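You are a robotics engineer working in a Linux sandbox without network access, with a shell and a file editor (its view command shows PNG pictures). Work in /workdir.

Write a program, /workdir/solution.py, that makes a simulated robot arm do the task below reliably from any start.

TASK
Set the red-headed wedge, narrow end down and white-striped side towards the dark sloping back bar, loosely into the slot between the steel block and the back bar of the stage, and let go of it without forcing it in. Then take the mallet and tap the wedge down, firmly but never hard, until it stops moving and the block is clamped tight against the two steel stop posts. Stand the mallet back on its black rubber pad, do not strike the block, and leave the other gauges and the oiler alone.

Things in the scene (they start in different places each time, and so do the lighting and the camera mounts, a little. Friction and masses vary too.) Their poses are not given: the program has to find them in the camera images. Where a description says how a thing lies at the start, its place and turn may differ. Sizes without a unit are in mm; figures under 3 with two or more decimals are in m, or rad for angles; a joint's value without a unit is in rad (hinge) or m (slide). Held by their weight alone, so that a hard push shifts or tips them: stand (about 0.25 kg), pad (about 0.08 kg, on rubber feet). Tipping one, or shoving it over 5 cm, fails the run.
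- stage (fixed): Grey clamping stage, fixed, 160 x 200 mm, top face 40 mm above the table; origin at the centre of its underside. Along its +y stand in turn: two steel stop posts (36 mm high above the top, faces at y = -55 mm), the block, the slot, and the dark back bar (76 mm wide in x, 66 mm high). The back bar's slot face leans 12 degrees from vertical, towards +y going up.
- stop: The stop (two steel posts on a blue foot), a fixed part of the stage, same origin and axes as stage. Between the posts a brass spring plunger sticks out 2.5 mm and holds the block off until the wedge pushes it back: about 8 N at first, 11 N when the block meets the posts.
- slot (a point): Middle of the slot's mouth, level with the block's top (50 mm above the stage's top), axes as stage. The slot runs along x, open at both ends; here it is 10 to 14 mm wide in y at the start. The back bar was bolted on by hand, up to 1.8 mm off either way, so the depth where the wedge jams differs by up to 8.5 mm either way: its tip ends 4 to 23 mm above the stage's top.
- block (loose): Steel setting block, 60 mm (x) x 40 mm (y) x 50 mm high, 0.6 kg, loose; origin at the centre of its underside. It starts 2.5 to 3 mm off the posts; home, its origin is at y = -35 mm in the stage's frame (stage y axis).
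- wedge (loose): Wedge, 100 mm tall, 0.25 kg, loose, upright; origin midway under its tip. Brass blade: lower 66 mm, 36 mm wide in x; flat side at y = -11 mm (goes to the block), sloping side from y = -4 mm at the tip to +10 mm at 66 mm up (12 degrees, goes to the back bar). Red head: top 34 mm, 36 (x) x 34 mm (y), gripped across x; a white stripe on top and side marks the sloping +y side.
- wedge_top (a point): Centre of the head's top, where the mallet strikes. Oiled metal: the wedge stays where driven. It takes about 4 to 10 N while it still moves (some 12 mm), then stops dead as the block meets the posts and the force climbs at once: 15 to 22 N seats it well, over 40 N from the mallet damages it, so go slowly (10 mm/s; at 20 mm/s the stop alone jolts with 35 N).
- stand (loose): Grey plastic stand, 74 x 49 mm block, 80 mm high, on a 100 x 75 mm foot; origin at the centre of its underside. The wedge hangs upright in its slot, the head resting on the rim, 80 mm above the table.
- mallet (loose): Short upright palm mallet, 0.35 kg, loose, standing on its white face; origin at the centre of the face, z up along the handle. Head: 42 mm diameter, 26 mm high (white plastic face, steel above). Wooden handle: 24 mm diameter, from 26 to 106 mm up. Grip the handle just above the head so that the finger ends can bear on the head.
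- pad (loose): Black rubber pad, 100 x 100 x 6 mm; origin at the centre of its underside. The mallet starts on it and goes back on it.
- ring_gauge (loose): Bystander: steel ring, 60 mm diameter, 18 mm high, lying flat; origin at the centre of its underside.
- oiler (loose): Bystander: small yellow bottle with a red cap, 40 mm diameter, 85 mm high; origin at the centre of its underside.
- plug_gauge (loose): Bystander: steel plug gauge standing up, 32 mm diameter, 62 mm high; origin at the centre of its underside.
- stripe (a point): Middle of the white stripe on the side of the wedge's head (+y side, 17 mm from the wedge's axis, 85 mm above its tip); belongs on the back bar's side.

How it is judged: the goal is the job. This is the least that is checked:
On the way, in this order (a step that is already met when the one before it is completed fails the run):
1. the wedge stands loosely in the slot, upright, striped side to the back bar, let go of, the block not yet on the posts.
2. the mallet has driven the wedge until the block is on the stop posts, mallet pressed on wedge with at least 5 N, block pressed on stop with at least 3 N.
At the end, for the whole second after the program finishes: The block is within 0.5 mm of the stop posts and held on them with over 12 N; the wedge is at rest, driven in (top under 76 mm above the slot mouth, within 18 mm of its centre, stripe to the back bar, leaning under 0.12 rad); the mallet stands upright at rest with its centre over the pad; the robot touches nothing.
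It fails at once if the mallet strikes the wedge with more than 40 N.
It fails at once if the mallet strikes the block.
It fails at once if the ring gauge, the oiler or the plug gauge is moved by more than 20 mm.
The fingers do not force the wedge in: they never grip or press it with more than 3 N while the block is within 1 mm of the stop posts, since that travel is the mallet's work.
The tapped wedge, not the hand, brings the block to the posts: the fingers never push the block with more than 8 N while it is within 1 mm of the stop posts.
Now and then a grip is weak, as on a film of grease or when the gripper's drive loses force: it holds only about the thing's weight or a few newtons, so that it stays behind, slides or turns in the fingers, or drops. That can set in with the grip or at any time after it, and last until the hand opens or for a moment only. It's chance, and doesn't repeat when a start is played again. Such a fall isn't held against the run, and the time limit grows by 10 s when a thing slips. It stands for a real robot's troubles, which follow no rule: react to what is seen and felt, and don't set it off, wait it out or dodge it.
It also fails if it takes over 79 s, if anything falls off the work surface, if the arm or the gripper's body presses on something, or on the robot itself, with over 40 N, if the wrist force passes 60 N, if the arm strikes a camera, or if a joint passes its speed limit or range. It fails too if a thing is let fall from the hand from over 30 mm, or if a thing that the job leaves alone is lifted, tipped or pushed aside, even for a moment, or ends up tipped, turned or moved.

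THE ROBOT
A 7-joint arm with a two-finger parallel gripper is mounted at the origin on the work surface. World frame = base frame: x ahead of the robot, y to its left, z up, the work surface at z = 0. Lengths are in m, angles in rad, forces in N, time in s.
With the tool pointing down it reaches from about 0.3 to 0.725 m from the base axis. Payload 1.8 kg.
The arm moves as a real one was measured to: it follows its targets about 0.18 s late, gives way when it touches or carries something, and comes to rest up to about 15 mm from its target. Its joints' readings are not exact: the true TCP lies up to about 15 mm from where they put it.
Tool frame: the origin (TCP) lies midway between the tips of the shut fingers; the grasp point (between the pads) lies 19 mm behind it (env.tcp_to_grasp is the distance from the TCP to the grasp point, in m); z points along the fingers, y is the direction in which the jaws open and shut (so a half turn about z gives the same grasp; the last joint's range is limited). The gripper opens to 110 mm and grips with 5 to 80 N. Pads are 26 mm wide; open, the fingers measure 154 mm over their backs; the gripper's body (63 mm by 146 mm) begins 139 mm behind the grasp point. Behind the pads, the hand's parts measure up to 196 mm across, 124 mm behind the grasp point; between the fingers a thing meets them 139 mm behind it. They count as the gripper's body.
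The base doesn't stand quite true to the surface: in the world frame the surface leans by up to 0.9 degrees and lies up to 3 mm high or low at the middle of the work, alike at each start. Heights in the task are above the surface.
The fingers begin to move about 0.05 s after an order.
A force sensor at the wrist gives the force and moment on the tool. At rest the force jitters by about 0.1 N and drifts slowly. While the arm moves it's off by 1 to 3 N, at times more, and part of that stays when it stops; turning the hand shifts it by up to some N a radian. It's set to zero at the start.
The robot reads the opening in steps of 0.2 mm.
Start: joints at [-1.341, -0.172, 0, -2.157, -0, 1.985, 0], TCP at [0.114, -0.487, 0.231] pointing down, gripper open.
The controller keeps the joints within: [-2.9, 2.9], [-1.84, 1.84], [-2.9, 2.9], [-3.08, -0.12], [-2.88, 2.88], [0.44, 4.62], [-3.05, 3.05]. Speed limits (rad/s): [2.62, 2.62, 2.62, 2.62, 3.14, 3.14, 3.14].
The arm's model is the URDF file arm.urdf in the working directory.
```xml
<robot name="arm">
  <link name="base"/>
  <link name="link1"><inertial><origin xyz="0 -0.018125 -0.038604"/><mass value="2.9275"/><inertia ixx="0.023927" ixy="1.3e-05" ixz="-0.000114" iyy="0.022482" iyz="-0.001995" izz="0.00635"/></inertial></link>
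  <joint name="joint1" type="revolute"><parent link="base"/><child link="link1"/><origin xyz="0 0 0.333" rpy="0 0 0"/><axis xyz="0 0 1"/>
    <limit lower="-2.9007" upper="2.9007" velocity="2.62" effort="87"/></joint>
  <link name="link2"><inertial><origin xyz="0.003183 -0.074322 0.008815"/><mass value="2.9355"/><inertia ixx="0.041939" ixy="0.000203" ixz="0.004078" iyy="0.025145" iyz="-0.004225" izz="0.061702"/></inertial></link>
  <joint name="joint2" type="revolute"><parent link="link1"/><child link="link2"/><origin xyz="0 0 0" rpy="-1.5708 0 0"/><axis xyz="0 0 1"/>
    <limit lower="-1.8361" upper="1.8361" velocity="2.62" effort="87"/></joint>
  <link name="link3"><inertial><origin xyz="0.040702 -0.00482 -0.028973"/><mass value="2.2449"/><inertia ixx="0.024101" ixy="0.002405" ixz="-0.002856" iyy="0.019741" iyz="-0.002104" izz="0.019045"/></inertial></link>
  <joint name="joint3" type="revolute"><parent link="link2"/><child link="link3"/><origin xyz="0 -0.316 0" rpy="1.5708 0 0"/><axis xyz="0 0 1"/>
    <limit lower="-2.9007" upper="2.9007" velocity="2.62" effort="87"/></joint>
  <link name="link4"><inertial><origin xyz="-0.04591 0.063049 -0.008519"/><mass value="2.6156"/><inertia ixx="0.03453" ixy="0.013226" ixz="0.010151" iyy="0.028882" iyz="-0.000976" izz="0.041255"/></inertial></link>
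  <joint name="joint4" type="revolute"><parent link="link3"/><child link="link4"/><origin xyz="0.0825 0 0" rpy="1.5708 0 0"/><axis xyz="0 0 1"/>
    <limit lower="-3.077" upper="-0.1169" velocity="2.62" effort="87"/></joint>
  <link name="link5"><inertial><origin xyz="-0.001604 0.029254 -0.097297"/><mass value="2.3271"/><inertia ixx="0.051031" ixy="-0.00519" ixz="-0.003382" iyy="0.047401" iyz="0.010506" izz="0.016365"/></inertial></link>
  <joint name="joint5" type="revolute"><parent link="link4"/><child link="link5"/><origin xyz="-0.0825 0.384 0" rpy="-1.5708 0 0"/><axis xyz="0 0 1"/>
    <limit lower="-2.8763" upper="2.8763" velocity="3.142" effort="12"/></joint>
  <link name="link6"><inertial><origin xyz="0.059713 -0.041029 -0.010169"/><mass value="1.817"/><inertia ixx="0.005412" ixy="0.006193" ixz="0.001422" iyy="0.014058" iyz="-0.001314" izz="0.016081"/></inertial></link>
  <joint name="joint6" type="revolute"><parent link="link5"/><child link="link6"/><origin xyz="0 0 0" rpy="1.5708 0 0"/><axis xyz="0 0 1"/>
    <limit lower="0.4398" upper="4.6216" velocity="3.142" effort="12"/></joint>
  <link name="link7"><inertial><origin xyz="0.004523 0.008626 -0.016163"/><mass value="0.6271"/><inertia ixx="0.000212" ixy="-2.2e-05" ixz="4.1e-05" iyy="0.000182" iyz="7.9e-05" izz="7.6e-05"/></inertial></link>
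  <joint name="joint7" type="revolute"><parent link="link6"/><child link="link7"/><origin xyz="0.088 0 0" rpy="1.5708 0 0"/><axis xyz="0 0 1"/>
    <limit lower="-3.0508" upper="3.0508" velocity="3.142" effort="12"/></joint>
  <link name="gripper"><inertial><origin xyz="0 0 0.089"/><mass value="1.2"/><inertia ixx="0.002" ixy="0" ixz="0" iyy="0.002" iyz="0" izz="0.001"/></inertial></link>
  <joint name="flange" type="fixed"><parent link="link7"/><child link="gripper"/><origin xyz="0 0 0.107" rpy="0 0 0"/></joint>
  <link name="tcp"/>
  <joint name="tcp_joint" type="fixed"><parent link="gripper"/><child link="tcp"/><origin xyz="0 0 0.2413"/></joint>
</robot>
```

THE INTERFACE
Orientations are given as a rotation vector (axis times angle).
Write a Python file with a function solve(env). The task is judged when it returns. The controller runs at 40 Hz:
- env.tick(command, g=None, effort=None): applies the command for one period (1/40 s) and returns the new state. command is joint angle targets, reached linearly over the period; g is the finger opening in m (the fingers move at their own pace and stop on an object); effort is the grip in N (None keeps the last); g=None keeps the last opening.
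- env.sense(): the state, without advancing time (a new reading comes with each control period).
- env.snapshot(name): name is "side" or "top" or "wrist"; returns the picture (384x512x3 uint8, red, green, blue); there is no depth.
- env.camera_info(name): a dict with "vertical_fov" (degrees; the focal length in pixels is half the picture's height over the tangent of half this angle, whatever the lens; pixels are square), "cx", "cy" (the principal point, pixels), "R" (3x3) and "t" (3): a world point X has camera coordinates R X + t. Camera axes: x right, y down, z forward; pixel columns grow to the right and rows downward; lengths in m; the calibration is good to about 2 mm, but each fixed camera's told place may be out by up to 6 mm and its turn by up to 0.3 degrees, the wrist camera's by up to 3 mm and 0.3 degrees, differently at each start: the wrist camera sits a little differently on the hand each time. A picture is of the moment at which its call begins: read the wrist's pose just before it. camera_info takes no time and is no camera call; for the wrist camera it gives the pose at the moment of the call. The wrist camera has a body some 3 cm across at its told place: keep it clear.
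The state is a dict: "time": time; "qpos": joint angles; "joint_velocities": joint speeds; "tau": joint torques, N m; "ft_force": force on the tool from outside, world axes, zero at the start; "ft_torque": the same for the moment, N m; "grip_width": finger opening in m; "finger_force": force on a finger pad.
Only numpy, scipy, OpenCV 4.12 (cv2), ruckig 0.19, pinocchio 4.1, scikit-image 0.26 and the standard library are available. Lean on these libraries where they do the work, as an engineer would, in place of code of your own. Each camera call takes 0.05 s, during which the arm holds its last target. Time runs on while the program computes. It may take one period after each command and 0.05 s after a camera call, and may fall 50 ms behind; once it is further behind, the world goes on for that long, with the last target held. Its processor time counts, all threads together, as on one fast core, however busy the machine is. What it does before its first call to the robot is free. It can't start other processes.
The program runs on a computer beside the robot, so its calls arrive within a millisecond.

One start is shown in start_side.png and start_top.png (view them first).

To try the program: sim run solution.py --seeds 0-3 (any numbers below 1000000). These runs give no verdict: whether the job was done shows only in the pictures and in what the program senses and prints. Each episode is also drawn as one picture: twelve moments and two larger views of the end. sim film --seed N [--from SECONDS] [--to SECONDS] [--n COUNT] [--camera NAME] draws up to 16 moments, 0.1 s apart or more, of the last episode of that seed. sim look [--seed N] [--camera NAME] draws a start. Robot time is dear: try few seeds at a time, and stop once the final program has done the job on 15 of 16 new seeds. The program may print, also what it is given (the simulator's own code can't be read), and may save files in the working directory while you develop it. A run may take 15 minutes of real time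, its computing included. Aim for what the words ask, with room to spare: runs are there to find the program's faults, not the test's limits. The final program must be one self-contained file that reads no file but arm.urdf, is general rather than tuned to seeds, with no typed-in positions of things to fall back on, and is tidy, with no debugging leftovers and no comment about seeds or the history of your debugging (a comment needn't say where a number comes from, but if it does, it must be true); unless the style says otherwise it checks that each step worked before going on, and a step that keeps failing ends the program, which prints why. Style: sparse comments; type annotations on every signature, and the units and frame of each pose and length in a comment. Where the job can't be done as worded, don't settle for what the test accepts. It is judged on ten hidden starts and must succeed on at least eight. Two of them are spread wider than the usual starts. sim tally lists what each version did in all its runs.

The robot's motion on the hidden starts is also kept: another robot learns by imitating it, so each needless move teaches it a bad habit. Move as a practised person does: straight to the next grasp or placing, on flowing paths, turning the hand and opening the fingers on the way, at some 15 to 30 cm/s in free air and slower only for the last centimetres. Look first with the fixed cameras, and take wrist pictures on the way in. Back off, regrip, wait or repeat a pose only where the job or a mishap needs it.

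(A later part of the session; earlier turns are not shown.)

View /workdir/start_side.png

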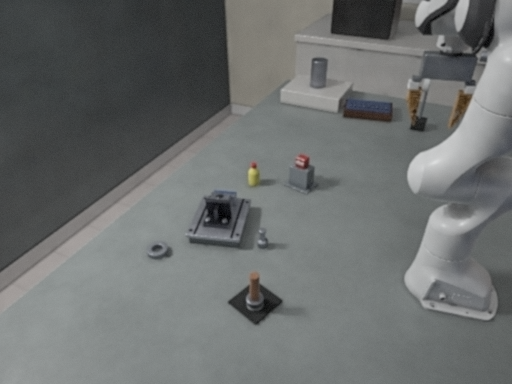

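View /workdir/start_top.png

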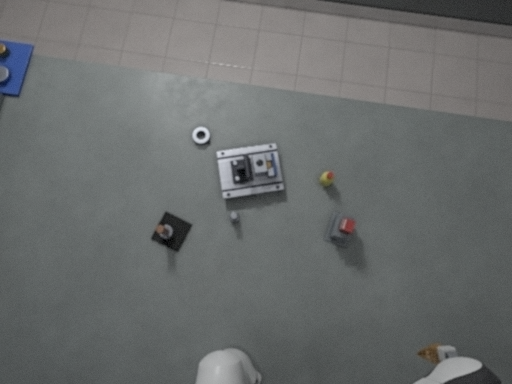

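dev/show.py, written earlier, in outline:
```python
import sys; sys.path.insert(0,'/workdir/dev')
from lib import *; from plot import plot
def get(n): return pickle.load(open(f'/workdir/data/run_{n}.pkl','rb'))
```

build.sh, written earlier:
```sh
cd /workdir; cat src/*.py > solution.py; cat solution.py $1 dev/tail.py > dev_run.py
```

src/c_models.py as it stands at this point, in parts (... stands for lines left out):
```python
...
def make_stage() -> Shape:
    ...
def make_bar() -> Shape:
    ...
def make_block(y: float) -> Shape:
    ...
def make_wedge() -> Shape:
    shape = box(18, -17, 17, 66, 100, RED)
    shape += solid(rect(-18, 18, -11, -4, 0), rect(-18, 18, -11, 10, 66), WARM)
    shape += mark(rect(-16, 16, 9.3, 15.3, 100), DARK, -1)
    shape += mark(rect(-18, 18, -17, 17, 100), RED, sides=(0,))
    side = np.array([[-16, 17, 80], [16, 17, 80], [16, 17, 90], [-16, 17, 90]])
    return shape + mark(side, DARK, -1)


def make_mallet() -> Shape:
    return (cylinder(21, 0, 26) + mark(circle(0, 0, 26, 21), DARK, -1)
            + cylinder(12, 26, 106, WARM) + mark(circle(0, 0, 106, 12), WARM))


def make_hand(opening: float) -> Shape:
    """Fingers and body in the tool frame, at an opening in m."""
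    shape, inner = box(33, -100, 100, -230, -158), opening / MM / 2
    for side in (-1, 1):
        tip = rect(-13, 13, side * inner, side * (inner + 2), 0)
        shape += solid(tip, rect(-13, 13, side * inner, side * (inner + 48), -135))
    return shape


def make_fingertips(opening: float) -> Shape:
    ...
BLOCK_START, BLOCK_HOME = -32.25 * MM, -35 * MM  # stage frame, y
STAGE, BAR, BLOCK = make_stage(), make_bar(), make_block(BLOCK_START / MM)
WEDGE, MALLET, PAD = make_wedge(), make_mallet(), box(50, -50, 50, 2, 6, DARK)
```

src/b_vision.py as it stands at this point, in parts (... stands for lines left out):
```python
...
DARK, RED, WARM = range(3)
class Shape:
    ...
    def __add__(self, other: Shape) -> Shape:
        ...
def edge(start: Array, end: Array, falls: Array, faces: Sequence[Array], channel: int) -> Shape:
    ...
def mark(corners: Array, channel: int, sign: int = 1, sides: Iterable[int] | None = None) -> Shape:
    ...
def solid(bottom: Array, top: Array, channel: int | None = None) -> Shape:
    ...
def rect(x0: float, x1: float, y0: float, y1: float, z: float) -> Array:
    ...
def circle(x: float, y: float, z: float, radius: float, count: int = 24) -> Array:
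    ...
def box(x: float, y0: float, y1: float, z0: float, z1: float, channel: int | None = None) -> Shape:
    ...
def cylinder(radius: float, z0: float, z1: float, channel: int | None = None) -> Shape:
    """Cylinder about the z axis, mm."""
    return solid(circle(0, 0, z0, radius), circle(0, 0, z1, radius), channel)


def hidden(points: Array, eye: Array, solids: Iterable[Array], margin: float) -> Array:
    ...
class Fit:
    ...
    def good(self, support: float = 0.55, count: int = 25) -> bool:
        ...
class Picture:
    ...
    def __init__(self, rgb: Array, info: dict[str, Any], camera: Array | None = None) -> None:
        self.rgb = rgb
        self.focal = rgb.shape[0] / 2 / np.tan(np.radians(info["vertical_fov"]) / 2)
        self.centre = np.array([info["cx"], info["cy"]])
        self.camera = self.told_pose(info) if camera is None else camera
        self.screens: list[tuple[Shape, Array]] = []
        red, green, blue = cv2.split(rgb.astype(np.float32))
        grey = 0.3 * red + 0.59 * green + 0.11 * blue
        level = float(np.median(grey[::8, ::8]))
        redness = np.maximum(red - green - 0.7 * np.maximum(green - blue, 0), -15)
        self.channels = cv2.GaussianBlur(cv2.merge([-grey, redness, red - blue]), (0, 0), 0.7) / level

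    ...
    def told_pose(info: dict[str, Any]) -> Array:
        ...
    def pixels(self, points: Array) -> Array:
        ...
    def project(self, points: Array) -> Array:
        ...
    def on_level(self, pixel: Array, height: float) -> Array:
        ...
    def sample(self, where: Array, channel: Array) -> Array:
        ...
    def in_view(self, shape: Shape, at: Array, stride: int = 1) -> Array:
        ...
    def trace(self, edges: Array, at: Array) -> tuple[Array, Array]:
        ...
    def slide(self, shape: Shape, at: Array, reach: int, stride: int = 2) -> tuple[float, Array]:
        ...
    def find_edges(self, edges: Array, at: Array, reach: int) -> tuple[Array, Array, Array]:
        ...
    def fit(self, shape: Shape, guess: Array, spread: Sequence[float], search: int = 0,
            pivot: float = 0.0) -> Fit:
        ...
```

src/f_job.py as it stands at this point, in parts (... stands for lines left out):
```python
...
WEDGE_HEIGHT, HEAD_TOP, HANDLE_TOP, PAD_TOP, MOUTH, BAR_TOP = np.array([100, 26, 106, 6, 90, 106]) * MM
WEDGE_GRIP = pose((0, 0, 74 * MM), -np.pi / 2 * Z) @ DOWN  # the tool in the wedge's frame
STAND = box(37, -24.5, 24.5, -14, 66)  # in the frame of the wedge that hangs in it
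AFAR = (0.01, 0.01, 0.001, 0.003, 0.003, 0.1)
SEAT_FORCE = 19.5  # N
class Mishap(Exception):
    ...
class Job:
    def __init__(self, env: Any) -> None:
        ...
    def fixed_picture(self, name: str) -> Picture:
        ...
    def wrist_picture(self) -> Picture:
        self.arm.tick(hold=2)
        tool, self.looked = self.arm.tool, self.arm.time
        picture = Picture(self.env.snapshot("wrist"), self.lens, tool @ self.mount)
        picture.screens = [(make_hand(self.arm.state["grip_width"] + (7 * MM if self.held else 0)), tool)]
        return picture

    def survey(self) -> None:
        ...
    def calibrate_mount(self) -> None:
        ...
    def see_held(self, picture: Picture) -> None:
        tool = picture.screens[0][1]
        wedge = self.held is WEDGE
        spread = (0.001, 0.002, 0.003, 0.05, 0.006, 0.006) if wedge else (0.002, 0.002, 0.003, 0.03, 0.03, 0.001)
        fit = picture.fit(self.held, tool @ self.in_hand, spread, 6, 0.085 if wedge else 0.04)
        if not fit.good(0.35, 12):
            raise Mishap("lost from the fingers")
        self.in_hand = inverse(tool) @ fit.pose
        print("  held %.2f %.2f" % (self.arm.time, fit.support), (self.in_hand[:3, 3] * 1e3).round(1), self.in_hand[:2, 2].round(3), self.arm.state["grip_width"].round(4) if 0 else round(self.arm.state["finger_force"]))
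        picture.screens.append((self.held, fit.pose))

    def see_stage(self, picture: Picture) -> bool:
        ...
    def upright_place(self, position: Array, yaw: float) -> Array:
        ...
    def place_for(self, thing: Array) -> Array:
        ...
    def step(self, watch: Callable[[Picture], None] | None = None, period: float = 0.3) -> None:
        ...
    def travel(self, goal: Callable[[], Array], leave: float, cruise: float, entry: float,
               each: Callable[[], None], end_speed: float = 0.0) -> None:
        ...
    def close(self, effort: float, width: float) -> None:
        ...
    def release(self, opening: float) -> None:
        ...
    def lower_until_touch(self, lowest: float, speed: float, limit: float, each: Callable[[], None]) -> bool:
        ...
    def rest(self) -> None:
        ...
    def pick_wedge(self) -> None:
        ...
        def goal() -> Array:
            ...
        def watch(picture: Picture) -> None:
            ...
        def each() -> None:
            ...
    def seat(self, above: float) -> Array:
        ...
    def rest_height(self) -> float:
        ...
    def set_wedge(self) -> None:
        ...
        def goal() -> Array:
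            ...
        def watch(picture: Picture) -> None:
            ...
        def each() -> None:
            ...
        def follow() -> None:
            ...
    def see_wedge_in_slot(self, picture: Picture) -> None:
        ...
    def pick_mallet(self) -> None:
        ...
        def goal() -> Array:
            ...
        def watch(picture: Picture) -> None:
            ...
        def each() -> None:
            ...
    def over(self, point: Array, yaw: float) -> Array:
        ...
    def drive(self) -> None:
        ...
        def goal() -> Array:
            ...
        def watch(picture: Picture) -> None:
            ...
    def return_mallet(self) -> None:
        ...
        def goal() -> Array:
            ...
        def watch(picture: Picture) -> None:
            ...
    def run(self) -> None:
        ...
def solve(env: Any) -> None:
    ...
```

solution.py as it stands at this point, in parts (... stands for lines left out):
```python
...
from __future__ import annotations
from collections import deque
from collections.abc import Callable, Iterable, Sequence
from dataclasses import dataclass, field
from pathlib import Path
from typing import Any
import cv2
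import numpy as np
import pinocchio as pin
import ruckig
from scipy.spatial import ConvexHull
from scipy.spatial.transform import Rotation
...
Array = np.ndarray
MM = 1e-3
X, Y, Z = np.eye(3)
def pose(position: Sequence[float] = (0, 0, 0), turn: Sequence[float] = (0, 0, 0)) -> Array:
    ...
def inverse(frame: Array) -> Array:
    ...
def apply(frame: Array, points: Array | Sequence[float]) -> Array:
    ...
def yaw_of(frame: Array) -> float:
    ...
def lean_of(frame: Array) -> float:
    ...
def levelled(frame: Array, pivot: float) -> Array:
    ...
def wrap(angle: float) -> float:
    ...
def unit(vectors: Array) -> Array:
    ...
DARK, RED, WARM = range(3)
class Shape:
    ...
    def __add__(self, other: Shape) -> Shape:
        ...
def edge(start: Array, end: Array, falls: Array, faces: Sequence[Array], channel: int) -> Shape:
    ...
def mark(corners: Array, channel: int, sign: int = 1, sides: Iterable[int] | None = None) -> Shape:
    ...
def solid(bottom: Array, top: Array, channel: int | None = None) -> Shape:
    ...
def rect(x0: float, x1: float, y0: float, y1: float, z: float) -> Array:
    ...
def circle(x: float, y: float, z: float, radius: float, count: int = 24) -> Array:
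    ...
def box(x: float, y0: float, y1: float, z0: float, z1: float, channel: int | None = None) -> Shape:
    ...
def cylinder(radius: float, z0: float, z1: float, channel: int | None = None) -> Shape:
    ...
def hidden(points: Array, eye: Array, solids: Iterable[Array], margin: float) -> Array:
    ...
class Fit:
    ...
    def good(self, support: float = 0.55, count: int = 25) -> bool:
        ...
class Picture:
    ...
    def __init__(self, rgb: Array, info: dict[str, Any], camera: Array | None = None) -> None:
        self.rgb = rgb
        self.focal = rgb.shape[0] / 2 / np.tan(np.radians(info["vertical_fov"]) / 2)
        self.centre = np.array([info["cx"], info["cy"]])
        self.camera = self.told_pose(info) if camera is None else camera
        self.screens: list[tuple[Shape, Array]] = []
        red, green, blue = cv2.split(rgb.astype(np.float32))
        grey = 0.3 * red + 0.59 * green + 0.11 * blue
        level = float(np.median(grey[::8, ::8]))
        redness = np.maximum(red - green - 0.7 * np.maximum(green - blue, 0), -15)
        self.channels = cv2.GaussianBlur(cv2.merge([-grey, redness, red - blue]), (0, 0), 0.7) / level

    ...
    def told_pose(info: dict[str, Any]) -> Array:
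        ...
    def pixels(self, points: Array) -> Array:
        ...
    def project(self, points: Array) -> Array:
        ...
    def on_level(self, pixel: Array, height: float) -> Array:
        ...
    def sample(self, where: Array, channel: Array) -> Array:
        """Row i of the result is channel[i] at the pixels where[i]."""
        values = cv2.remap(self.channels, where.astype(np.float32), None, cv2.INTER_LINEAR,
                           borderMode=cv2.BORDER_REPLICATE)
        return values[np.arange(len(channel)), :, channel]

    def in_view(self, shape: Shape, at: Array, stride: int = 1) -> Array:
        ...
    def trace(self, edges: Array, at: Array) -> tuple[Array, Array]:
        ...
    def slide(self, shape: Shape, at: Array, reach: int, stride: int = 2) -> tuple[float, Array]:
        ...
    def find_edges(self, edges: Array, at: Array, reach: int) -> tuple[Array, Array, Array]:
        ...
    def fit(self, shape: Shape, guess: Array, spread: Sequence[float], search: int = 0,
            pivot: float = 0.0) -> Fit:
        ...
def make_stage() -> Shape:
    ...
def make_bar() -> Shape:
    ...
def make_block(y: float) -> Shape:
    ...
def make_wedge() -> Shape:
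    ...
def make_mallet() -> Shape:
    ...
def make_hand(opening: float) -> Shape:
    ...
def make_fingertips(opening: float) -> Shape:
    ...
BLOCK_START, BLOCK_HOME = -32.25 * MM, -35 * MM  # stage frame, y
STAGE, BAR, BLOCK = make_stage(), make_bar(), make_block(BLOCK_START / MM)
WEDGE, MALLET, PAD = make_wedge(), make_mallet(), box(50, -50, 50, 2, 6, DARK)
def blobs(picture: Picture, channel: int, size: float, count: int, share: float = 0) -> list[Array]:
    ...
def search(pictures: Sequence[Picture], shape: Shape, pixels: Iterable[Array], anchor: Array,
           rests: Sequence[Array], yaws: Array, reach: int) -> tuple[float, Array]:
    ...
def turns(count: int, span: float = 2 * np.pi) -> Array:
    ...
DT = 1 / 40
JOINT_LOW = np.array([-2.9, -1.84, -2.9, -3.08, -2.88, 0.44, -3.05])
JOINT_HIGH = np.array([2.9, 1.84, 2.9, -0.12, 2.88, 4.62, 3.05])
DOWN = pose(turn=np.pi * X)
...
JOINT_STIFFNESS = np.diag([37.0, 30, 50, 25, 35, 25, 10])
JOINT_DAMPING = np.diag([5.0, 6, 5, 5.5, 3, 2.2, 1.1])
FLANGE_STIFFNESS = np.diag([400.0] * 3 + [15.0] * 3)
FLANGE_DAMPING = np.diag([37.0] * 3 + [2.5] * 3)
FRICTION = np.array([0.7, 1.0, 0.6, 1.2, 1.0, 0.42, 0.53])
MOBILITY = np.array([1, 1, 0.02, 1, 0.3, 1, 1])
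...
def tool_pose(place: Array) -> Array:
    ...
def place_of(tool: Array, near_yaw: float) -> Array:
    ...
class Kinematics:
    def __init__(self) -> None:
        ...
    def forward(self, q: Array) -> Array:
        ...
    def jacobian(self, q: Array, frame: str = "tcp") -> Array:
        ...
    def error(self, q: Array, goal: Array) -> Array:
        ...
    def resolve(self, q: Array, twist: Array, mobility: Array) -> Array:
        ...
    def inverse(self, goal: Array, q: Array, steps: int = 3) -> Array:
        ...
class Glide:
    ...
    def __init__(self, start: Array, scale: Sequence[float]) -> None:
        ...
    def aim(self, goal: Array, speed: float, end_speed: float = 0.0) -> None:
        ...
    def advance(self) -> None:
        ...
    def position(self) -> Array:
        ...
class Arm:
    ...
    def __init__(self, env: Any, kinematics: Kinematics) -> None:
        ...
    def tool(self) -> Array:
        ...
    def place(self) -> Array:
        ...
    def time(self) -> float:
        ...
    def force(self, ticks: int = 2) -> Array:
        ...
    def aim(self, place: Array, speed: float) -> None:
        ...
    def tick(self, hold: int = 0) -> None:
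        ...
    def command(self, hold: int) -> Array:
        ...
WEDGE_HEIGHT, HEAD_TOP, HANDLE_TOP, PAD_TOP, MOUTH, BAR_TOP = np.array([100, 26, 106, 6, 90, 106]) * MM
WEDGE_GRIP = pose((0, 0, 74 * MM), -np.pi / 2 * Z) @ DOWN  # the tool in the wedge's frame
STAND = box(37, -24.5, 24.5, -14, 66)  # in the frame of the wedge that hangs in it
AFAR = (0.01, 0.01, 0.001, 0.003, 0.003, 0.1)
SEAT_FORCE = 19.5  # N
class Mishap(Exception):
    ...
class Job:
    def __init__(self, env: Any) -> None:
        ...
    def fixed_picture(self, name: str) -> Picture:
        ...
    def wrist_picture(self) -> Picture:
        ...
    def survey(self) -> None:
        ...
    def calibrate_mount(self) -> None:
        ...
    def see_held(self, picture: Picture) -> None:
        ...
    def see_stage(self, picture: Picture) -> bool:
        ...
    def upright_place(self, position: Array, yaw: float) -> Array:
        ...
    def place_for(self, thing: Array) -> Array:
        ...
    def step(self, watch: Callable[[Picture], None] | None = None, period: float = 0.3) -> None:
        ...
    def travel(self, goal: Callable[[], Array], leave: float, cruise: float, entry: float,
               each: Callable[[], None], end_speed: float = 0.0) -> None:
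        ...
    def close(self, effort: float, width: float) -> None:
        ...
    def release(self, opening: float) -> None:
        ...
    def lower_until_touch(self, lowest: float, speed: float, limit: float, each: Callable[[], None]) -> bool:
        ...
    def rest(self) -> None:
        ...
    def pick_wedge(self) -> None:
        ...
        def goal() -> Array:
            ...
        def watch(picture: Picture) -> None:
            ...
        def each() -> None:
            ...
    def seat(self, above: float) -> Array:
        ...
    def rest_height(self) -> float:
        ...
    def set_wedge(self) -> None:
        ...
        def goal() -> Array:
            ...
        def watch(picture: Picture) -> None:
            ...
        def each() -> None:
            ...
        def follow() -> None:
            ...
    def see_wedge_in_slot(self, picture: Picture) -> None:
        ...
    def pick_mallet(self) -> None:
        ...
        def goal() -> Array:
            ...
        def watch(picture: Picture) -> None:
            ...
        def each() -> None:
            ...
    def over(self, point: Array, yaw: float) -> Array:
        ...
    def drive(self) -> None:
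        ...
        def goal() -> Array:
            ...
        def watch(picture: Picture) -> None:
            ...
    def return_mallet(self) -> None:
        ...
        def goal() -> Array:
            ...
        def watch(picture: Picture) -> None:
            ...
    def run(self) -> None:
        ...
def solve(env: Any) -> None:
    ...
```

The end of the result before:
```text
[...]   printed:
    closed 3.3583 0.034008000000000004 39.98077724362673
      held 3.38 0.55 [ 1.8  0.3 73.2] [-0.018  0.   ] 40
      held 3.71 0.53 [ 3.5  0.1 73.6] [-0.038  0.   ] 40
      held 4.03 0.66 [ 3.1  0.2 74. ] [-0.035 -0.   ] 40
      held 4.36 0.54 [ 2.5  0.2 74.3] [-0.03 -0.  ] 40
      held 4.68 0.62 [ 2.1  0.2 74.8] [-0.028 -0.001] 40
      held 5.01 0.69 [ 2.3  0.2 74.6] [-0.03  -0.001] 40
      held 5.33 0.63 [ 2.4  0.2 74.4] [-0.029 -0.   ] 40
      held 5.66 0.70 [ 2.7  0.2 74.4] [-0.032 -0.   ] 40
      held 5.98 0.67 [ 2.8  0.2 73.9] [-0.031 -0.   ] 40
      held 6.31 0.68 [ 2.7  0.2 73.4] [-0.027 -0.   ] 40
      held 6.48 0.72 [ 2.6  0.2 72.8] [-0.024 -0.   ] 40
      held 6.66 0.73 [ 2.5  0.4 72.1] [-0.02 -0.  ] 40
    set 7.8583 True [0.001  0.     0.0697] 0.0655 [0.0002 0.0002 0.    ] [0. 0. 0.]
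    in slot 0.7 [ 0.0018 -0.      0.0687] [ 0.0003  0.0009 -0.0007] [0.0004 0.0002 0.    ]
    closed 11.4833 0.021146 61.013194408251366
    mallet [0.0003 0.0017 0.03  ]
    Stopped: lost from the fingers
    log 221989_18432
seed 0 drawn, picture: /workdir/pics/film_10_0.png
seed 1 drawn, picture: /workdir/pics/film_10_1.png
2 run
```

```bash
cd /workdir; sed -i 's/box(33, -100, 100, -230, -158)/box(31.5, -100, 100, -230, -172)/' src/c_models.py; cat > dev/an7.py <<'E'
from show import *
rows=[];k=Kinematics()
for n in '221938_10974 221939_10978 221941_10975 221938_10977'.split():
    L=get(n); F=[f for f in L['fits'] if len(f['edges'])==356]
    for f in (F[-2],F[-1]):
        p=mkpic(f); y=np.arange(-30,24,.1); x=np.arange(-8,8.1,1)
        px=np.array([p.project(apply(f['pose'],np.c_[x*0+a,x*0,x*0+100]*0+np.c_[x,x*0+a,x*0+100]*MM)) for a in y]).astype(np.float32)
        v=cv2.remap(p.channels,px,None,cv2.INTER_CUBIC).mean(1); g=np.gradient(cv2.GaussianBlur(v,(1,0),sigmaX=.1,sigmaY=2),axis=0)*10
        from scipy.signal import find_peaks
        print(n,[ [(round(y[i],1),round(g[i,c],2)) for i in find_peaks(abs(g[:,c]),height=.025,distance=10)[0]] for c in (0,1)].__repr__().replace('np.float64','').replace('np.float32',''))
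        x=np.arange(-24,24,.1)
        for yy in (np.arange(11,14.,.5),np.arange(-12,4,1.)):
            px=np.array([p.project(apply(f['pose'],np.c_[yy*0+a,yy,yy*0+100]*MM)) for a in x]).astype(np.float32)
            v=cv2.remap(p.channels,px,None,cv2.INTER_CUBIC).mean(1); g=np.gradient(cv2.GaussianBlur(v,(1,0),sigmaX=.1,sigmaY=2),axis=0)*10
            if f is F[-1]: print('    x',[ [(round(x[i],1),round(g[i,c],2)) for i in find_peaks(abs(g[:,c]),height=.04,distance=10)[0]] for c in (0,1)].__repr__().replace('np.float64','').replace('np.float32',''))
ims=[]
for n in '221938_10974 221939_10978 221941_10975 221938_10977'.split():
    L=get(n); f=L['fits'][-1]; p=mkpic(f); p.screens=[(make_hand(.028),p.screens[0][1])]
    r=p.fit(MALLET,f['guess'],*f['args']); print(r.support,r.count,(inverse(p.screens[0][1])@r.pose)[:3,2:].T,(inverse(p.screens[0][1])@f['guess'])[:3,2:].T)
    ims.append(overlay(S,p,[(MALLET,r.pose)],crop=(210,170,110,130),f=4))
grid(ims,4,'b.png')
E
python dev/an7.py
```

View /workdir/pics/b.png

```text
221938_10974 [[((-29.6), (-0.15)), ((-28.0), (-0.05)), ((-26.7), (-0.04)), ((-24.5), (0.06)), ((-17.3), (0.15)), ((5.9), (-0.03)), ((9.7), (-0.44)), ((15.2), (0.42)), ((16.7), (-0.43)), ((23.7), (0.03))], [((-24.5), (0.03)), ((-17.2), (0.06)), ((9.7), (-0.12)), ((14.4), (0.05)), ((17.5), (-0.05))]]
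221938_10974 [[((-29.5), (0.03)), ((-28.1), (0.03)), ((-25.8), (0.13)), ((-23.9), (-0.06)), ((-16.7), (-0.03)), ((7.0), (0.03)), ((9.8), (-0.44)), ((15.0), (0.51)), ((17.1), (-0.47)), ((18.8), (0.05))], [((-25.7), (0.03)), ((-24.3), (0.04)), ((-22.9), (0.03)), ((-17.4), (0.06)), ((-16.0), (0.05)), ((9.2), (-0.13)), ((10.7), (-0.09)), ((14.1), (0.06)), ((17.3), (-0.06))]]
    x [[((-23.3), (0.47)), ((-21.0), (-0.36)), ((-17.2), (0.29)), ((-15.4), (-0.56)), ((-13.6), (0.04)), ((15.2), (0.56)), ((18.2), (-0.32)), ((21.1), (0.06)), ((23.2), (0.3))], [((-19.5), (0.06)), ((-18.1), (0.08)), ((-15.0), (-0.07)), ((14.9), (0.09)), ((18.0), (-0.11)), ((19.4), (-0.08))]]
    x [[((-23.2), (0.12)), ((-18.4), (0.04)), ((17.5), (0.15))], [((-17.8), (0.09)), ((17.7), (-0.13))]]
221939_10978 [[((-29.6), (-0.03)), ((-24.8), (0.04)), ((-23.3), (0.03)), ((-21.2), (-0.09)), ((-17.7), (0.1)), ((-15.7), (-0.03)), ((7.6), (0.03)), ((9.7), (-0.46)), ((14.7), (0.45)), ((16.6), (-0.51)), ((18.9), (0.03)), ((22.4), (0.31))], [((-26.2), (0.03)), ((-24.8), (0.04)), ((-17.0), (0.06)), ((9.1), (-0.12)), ((10.5), (-0.09)), ((13.8), (0.05)), ((17.5), (-0.07))]]
221939_10978 [[((-28.5), (0.15)), ((-26.4), (-0.04)), ((-24.0), (0.04)), ((-16.4), (-0.19)), ((7.5), (0.04)), ((9.7), (-0.47)), ((14.8), (0.48)), ((16.5), (-0.36))], [((-26.2), (0.03)), ((-24.8), (0.04)), ((-17.1), (0.08)), ((-15.7), (0.06)), ((7.5), (-0.06)), ((9.0), (-0.12)), ((10.5), (-0.09)), ((13.9), (0.04)), ((17.2), (-0.06))]]
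    x [[((-23.3), (0.05)), ((-21.6), (-0.07)), ((-20.6), (0.07)), ((-18.0), (0.32)), ((-15.4), (-0.55)), ((15.2), (0.55)), ((18.1), (-0.2)), ((21.8), (0.04)), ((23.5), (-0.11))], [((-19.4), (0.07)), ((-18.0), (0.09)), ((-14.9), (-0.07)), ((14.4), (0.08)), ((18.2), (-0.11))]]
    x [[((-21.7), (-0.05)), ((-18.1), (0.18)), ((17.2), (0.12)), ((20.3), (0.09)), ((23.5), (-0.09))], [((-17.7), (0.12)), ((17.9), (-0.13))]]
221941_10975 [[((-29.6), (-0.14)), ((-24.5), (0.07)), ((-18.5), (0.03)), ((-16.6), (-0.24)), ((7.7), (0.03)), ((9.9), (-0.35)), ((14.9), (0.28)), ((16.6), (-0.59))], [((-24.5), (0.05)), ((-17.2), (0.09)), ((-15.9), (0.07)), ((8.4), (-0.09)), ((9.8), (-0.13)), ((14.4), (0.04)), ((17.1), (-0.06))]]
221941_10975 [[((-29.5), (0.04)), ((-27.9), (-0.3)), ((-26.3), (0.41)), ((-24.6), (-0.08)), ((-21.5), (0.03)), ((-16.7), (-0.24)), ((7.9), (0.03)), ((10.0), (-0.39)), ((14.7), (0.27)), ((16.5), (-0.51))], [((-25.8), (0.04)), ((-24.4), (0.06)), ((-23.0), (0.04)), ((-19.0), (0.04)), ((-17.5), (0.07)), ((-16.0), (0.06)), ((7.9), (-0.08)), ((9.4), (-0.13)), ((10.9), (-0.09)), ((14.2), (0.04)), ((16.9), (-0.07))]]
    x [[((-22.2), (0.73)), ((-20.4), (-0.09)), ((-18.6), (0.08)), ((-17.3), (-0.09)), ((-15.3), (-0.44)), ((15.3), (0.43)), ((18.3), (-0.24)), ((19.7), (0.05)), ((22.8), (0.18))], [((-18.7), (0.11)), ((-14.8), (-0.09)), ((15.2), (0.09)), ((18.3), (-0.11))]]
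    x [[((-21.9), (0.22)), ((-18.2), (0.24)), ((-17.0), (-0.07)), ((17.3), (0.14)), ((18.5), (-0.11)), ((21.2), (0.05))], [((-19.1), (0.12)), ((-17.7), (0.15)), ((17.9), (-0.15))]]
221938_10977 [[((-17.7), (0.06)), ((-16.2), (-0.03)), ((9.9), (-0.4)), ((14.8), (0.44)), ((16.4), (-0.37)), ((19.2), (0.03)), ((23.5), (0.17))], [((-25.3), (0.05)), ((-17.4), (0.05)), ((9.3), (-0.13)), ((13.9), (0.06)), ((17.7), (-0.05))]]
221938_10977 [[((-28.1), (0.06)), ((-25.3), (-0.06)), ((-16.4), (-0.19)), ((7.6), (0.03)), ((9.7), (-0.42)), ((14.8), (0.44)), ((16.9), (-0.33))], [((-26.0), (0.03)), ((-24.6), (0.05)), ((-18.4), (0.05)), ((-17.0), (0.07)), ((8.3), (-0.1)), ((9.8), (-0.12)), ((13.9), (0.06)), ((17.9), (-0.06))]]
    x [[((-20.5), (-0.04)), ((-18.2), (0.17)), ((-15.2), (-0.48)), ((13.4), (-0.06)), ((15.2), (0.54)), ((17.0), (-0.09)), ((18.0), (-0.17)), ((21.4), (-0.06)), ((23.4), (-0.27))], [((-19.6), (0.07)), ((-18.2), (0.1)), ((-15.1), (-0.09)), ((14.7), (0.09)), ((18.5), (-0.1))]]
    x [[((-21.8), (-0.08)), ((-17.6), (-0.2)), ((18.3), (0.05)), ((20.6), (0.04)), ((23.5), (-0.27))], [((-18.0), (0.13)), ((18.2), (-0.12))]]
0.23853211009174313 26 [[-0.0162  0.0081 -0.9998]
 [-0.0004  0.      0.0295]] [[-0.0149  0.0049 -0.9999]
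 [ 0.      0.0004  0.0297]]
0.26605504587155965 29 [[-0.0012  0.0036 -1.    ]
 [-0.0003 -0.0001  0.0298]] [[-0.0031 -0.0013 -1.    ]
 [ 0.0004  0.0016  0.03  ]]
0.27522935779816515 30 [[-0.0216 -0.0031 -0.9998]
 [-0.0011  0.0008  0.0307]] [[-0.022  -0.0072 -0.9997]
 [-0.0002  0.0014  0.0309]]
0.22115384615384615 23 [[ 0.0048 -0.0002 -1.    ]
 [ 0.0006  0.0008  0.0283]] [[ 0.0111  0.0064 -0.9999]
 [ 0.0002 -0.0002  0.0286]]
```

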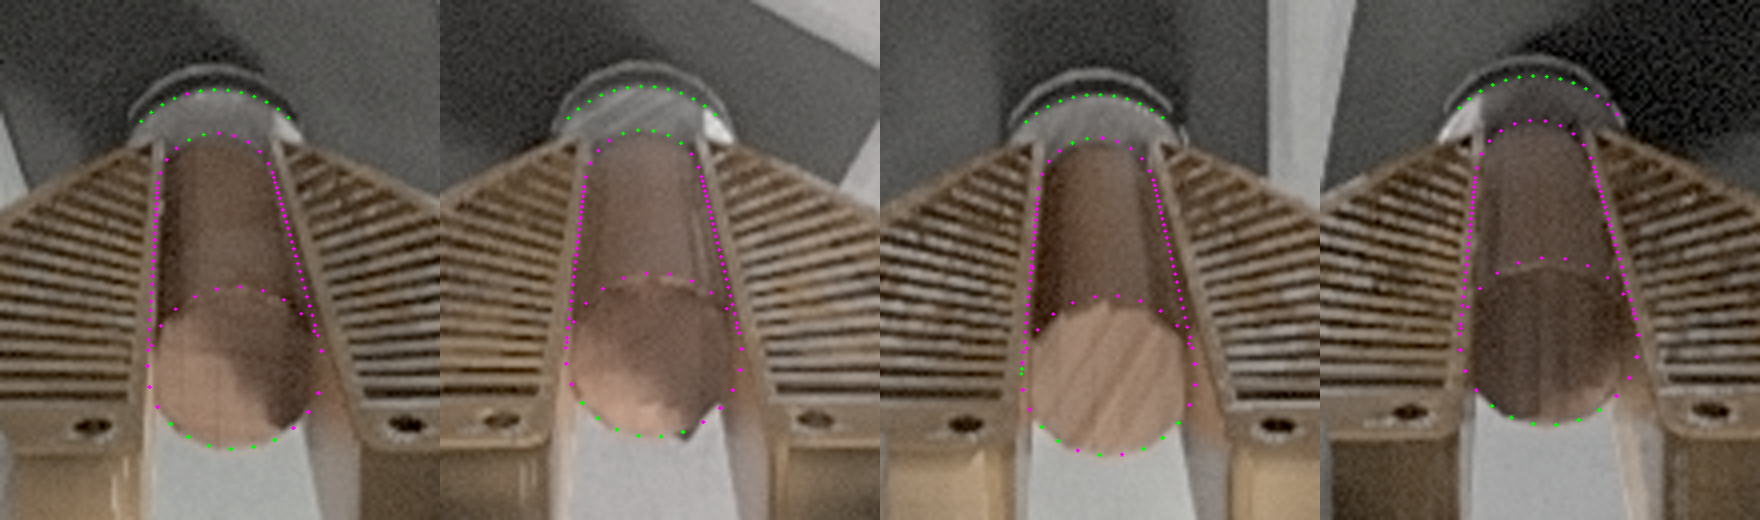

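```bash
cd /workdir; python - <<'E'
s=open('src/c_models.py').read()
s=s.replace("rect(-16, 16, 9.3, 15.3, 100)","rect(-15.2, 15.2, 9.9, 15, 100)")
s=s.replace("""    return (cylinder(21, 0, 26) + mark(circle(0, 0, 26, 21), DARK, -1)
            + cylinder(12, 26, 106, WARM) + mark(circle(0, 0, 106, 12), WARM))""","""    return cylinder(21, 0, 26) + mark(circle(0, 0, 26, 21, 36), DARK, -1) + cylinder(11.8, 26, 106, WARM)""")
open('src/c_models.py','w').write(s)
s=open('src/b_vision.py').read()
s=s.replace("circle(0, 0, z0, radius), circle(0, 0, z1, radius)","circle(0, 0, z0, radius, 36), circle(0, 0, z1, radius, 36)")
s=s.replace("""        self.channels = cv2.GaussianBlur(cv2.merge([-grey, redness, red - blue]), (0, 0), 0.7) / level""","""        self.channels = cv2.merge([cv2.GaussianBlur(channel, (0, 0), blur) for channel, blur
                                   in ((-grey, 0.7), (redness, 1.0), (red - blue, 1.0))]) / level""")
open('src/b_vision.py','w').write(s)
s=open('src/f_job.py').read()
s=s.replace(''' + (7 * MM if self.held else 0))''',''' + MM)''')
s=s.replace("""            raise Mishap("lost from the fingers")""","""            print("  held? %.2f" % self.arm.time, fit.support, fit.count, self.arm.state["grip_width"], self.arm.state["finger_force"])
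            if self.arm.state["grip_width"] < 0.01:
                raise Mishap("lost from the fingers")
            return""")
s=s.replace("""        self.in_hand = inverse(tool) @ fit.pose
        print(""","""        moved = np.abs(self.in_hand - inverse(tool) @ fit.pose)[:3, 3].max()
        self.in_hand = inverse(tool) @ fit.pose
        if moved > .0015: print(""")
open('src/f_job.py','w').write(s)
E
sh dev/build.sh; sim run dev_run.py --seeds 0-1
```

```text
seed 0: ran (24.11 s, 0.28 s of it while the program computed)
  peaks (forces smoothed over 0.04 s; joint_speed as a share of its limit): {'wrist_N': 17.28, 'joint_speed': 0.45}
  printed:
    closed 4.7583 0.034008000000000004 39.984569125090275
    set 9.2583 True [ 0.0003 -0.0003  0.0601] 0.0655 [ 0.0001  0.0003 -0.    ] [0. 0. 0.]
    in slot 0.6363636363636364 [ 0.0012 -0.0004  0.0604] [ 0.0021 -0.003   0.0049] [ 0.0001  0.     -0.    ]
    closed 12.4333 0.021146 60.03262925206485
    mallet [ 0.0001 -0.0004  0.029 ]
    touch 15.9333 -0.0063308584425092185
    driven 18.6083 19.605166422297348 0.01236846346007714 0.00023801388867816797
    block [ 0.0001 -0.0013 -0.    ]
    block [ 0.    -0.001 -0.   ]
    down 21.7833 True -0.008095759341258169
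    log 222054_21160
seed 1: ran (23.62 s, 0.28 s of it while the program computed)
  peaks (forces smoothed over 0.04 s; joint_speed as a share of its limit): {'wrist_N': 17.75, 'joint_speed': 0.28}
  printed:
    closed 3.325 0.034008000000000004 39.98688093059512
    set 7.375 True [ 0.0003 -0.0003  0.0695] 0.0655 [0.0003 0.0001 0.    ] [0. 0. 0.]
    in slot 0.7413793103448276 [ 0.0007 -0.0004  0.0682] [-0.0027  0.001  -0.0024] [0.0004 0.0001 0.    ]
    closed 11.05 0.021146 60.508519439919155
    mallet [ 0.0004 -0.0003  0.0285]
    touch 14.875 -0.005517611780352039
    driven 17.65 19.694622426845616 0.012569017207163302 0.00015988491099078184
    block [ 0.0004 -0.0013  0.    ]
    block [ 0.0005 -0.0011  0.    ]
    down 21.3 True -0.009446088139843462
    log 222055_21162
seed 0 drawn, picture: /workdir/pics/film_12_0.png
seed 1 drawn, picture: /workdir/pics/film_12_1.png
2 run
```

```bash
cd /workdir; python dev/show.py 222054_21160 14.5 23 v
```

View /workdir/pics/a.png

View /workdir/pics/b.png

View /workdir/pics/film_12_0.png

```text
14.81 n972 0.68/21 [704.4324 -94.4539 176.5108] [-0.     -0.0047  0.0061]
14.81 n364 0.97/190 [704.8318 -97.2505  -0.3449] [-0.0079 -0.0048 -0.3441]
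14.81 n240 0.99/154 [704.7988 -97.4081  -0.483 ] [-0.0079 -0.005  -0.3446]
14.81 n44 1.00/29 [704.9411 -97.1637  -0.4873] [-0.0079 -0.0051 -0.3448]
18.83 n972 0.65/20 [703.788  -97.7907 147.2464] [-0.0047 -0.0042  0.0038]
18.83 n364 0.97/177 [703.7913 -96.1445  -0.8709] [ 0.0155 -0.0058 -0.3434]
18.83 n240 0.99/146 [703.9383 -95.7912  -0.2576] [ 0.0143 -0.0058 -0.3433]
18.83 n44 1.00/31 [703.6061 -97.0009  -0.2799] [ 0.0143 -0.0059 -0.3431]
19.18 n972 0.68/21 [704.7275 -97.4724 151.4411] [-0.0035 -0.0081  0.0044]
19.18 n364 0.96/179 [704.6452 -96.8637  -0.0215] [ 0.0144 -0.0086 -0.3433]
19.18 n240 0.99/149 [704.8295 -96.557    0.5606] [ 0.0134 -0.0088 -0.344 ]
19.18 n44 0.97/29 [704.5271 -97.5166   0.5418] [ 0.0134 -0.0088 -0.3441]
19.51 n972 0.50/16 [ 660.8264 -120.9674  164.8386] [-0.0082 -0.0055  0.0045]
19.83 n972 0.59/19 [ 578.0703 -156.8792  161.8475] [-0.0099 -0.0006  0.0046]
20.18 n972 0.68/21 [ 488.8894 -194.6635  162.8553] [-0.0102  0.0004  0.0043]
20.18 n196 0.92/90 [ 414.9377 -238.2244    6.0453] [-0.0067 -0.0009 -0.0649]
20.51 n972 0.94/31 [ 421.5285 -222.1559  134.8504] [-0.0104 -0.0001  0.0055]
20.51 n196 0.85/66 [ 413.9357 -238.0355    6.2766] [-0.0068 -0.0011 -0.0648]
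20.83 n972 0.82/27 [ 412.8719 -237.7368   78.2829] [-0.0133 -0.0068  0.0071]
20.83 n196 0.92/58 [ 413.3309 -237.1272    6.1198] [-0.0064 -0.001  -0.0639]
21.18 n972 0.59/20 [ 412.088  -237.175    23.6125] [-0.0166 -0.0039  0.0071]
21.18 n196 0.96/55 [ 413.1076 -236.3595    5.9219] [-0.0064 -0.001  -0.0616]
```

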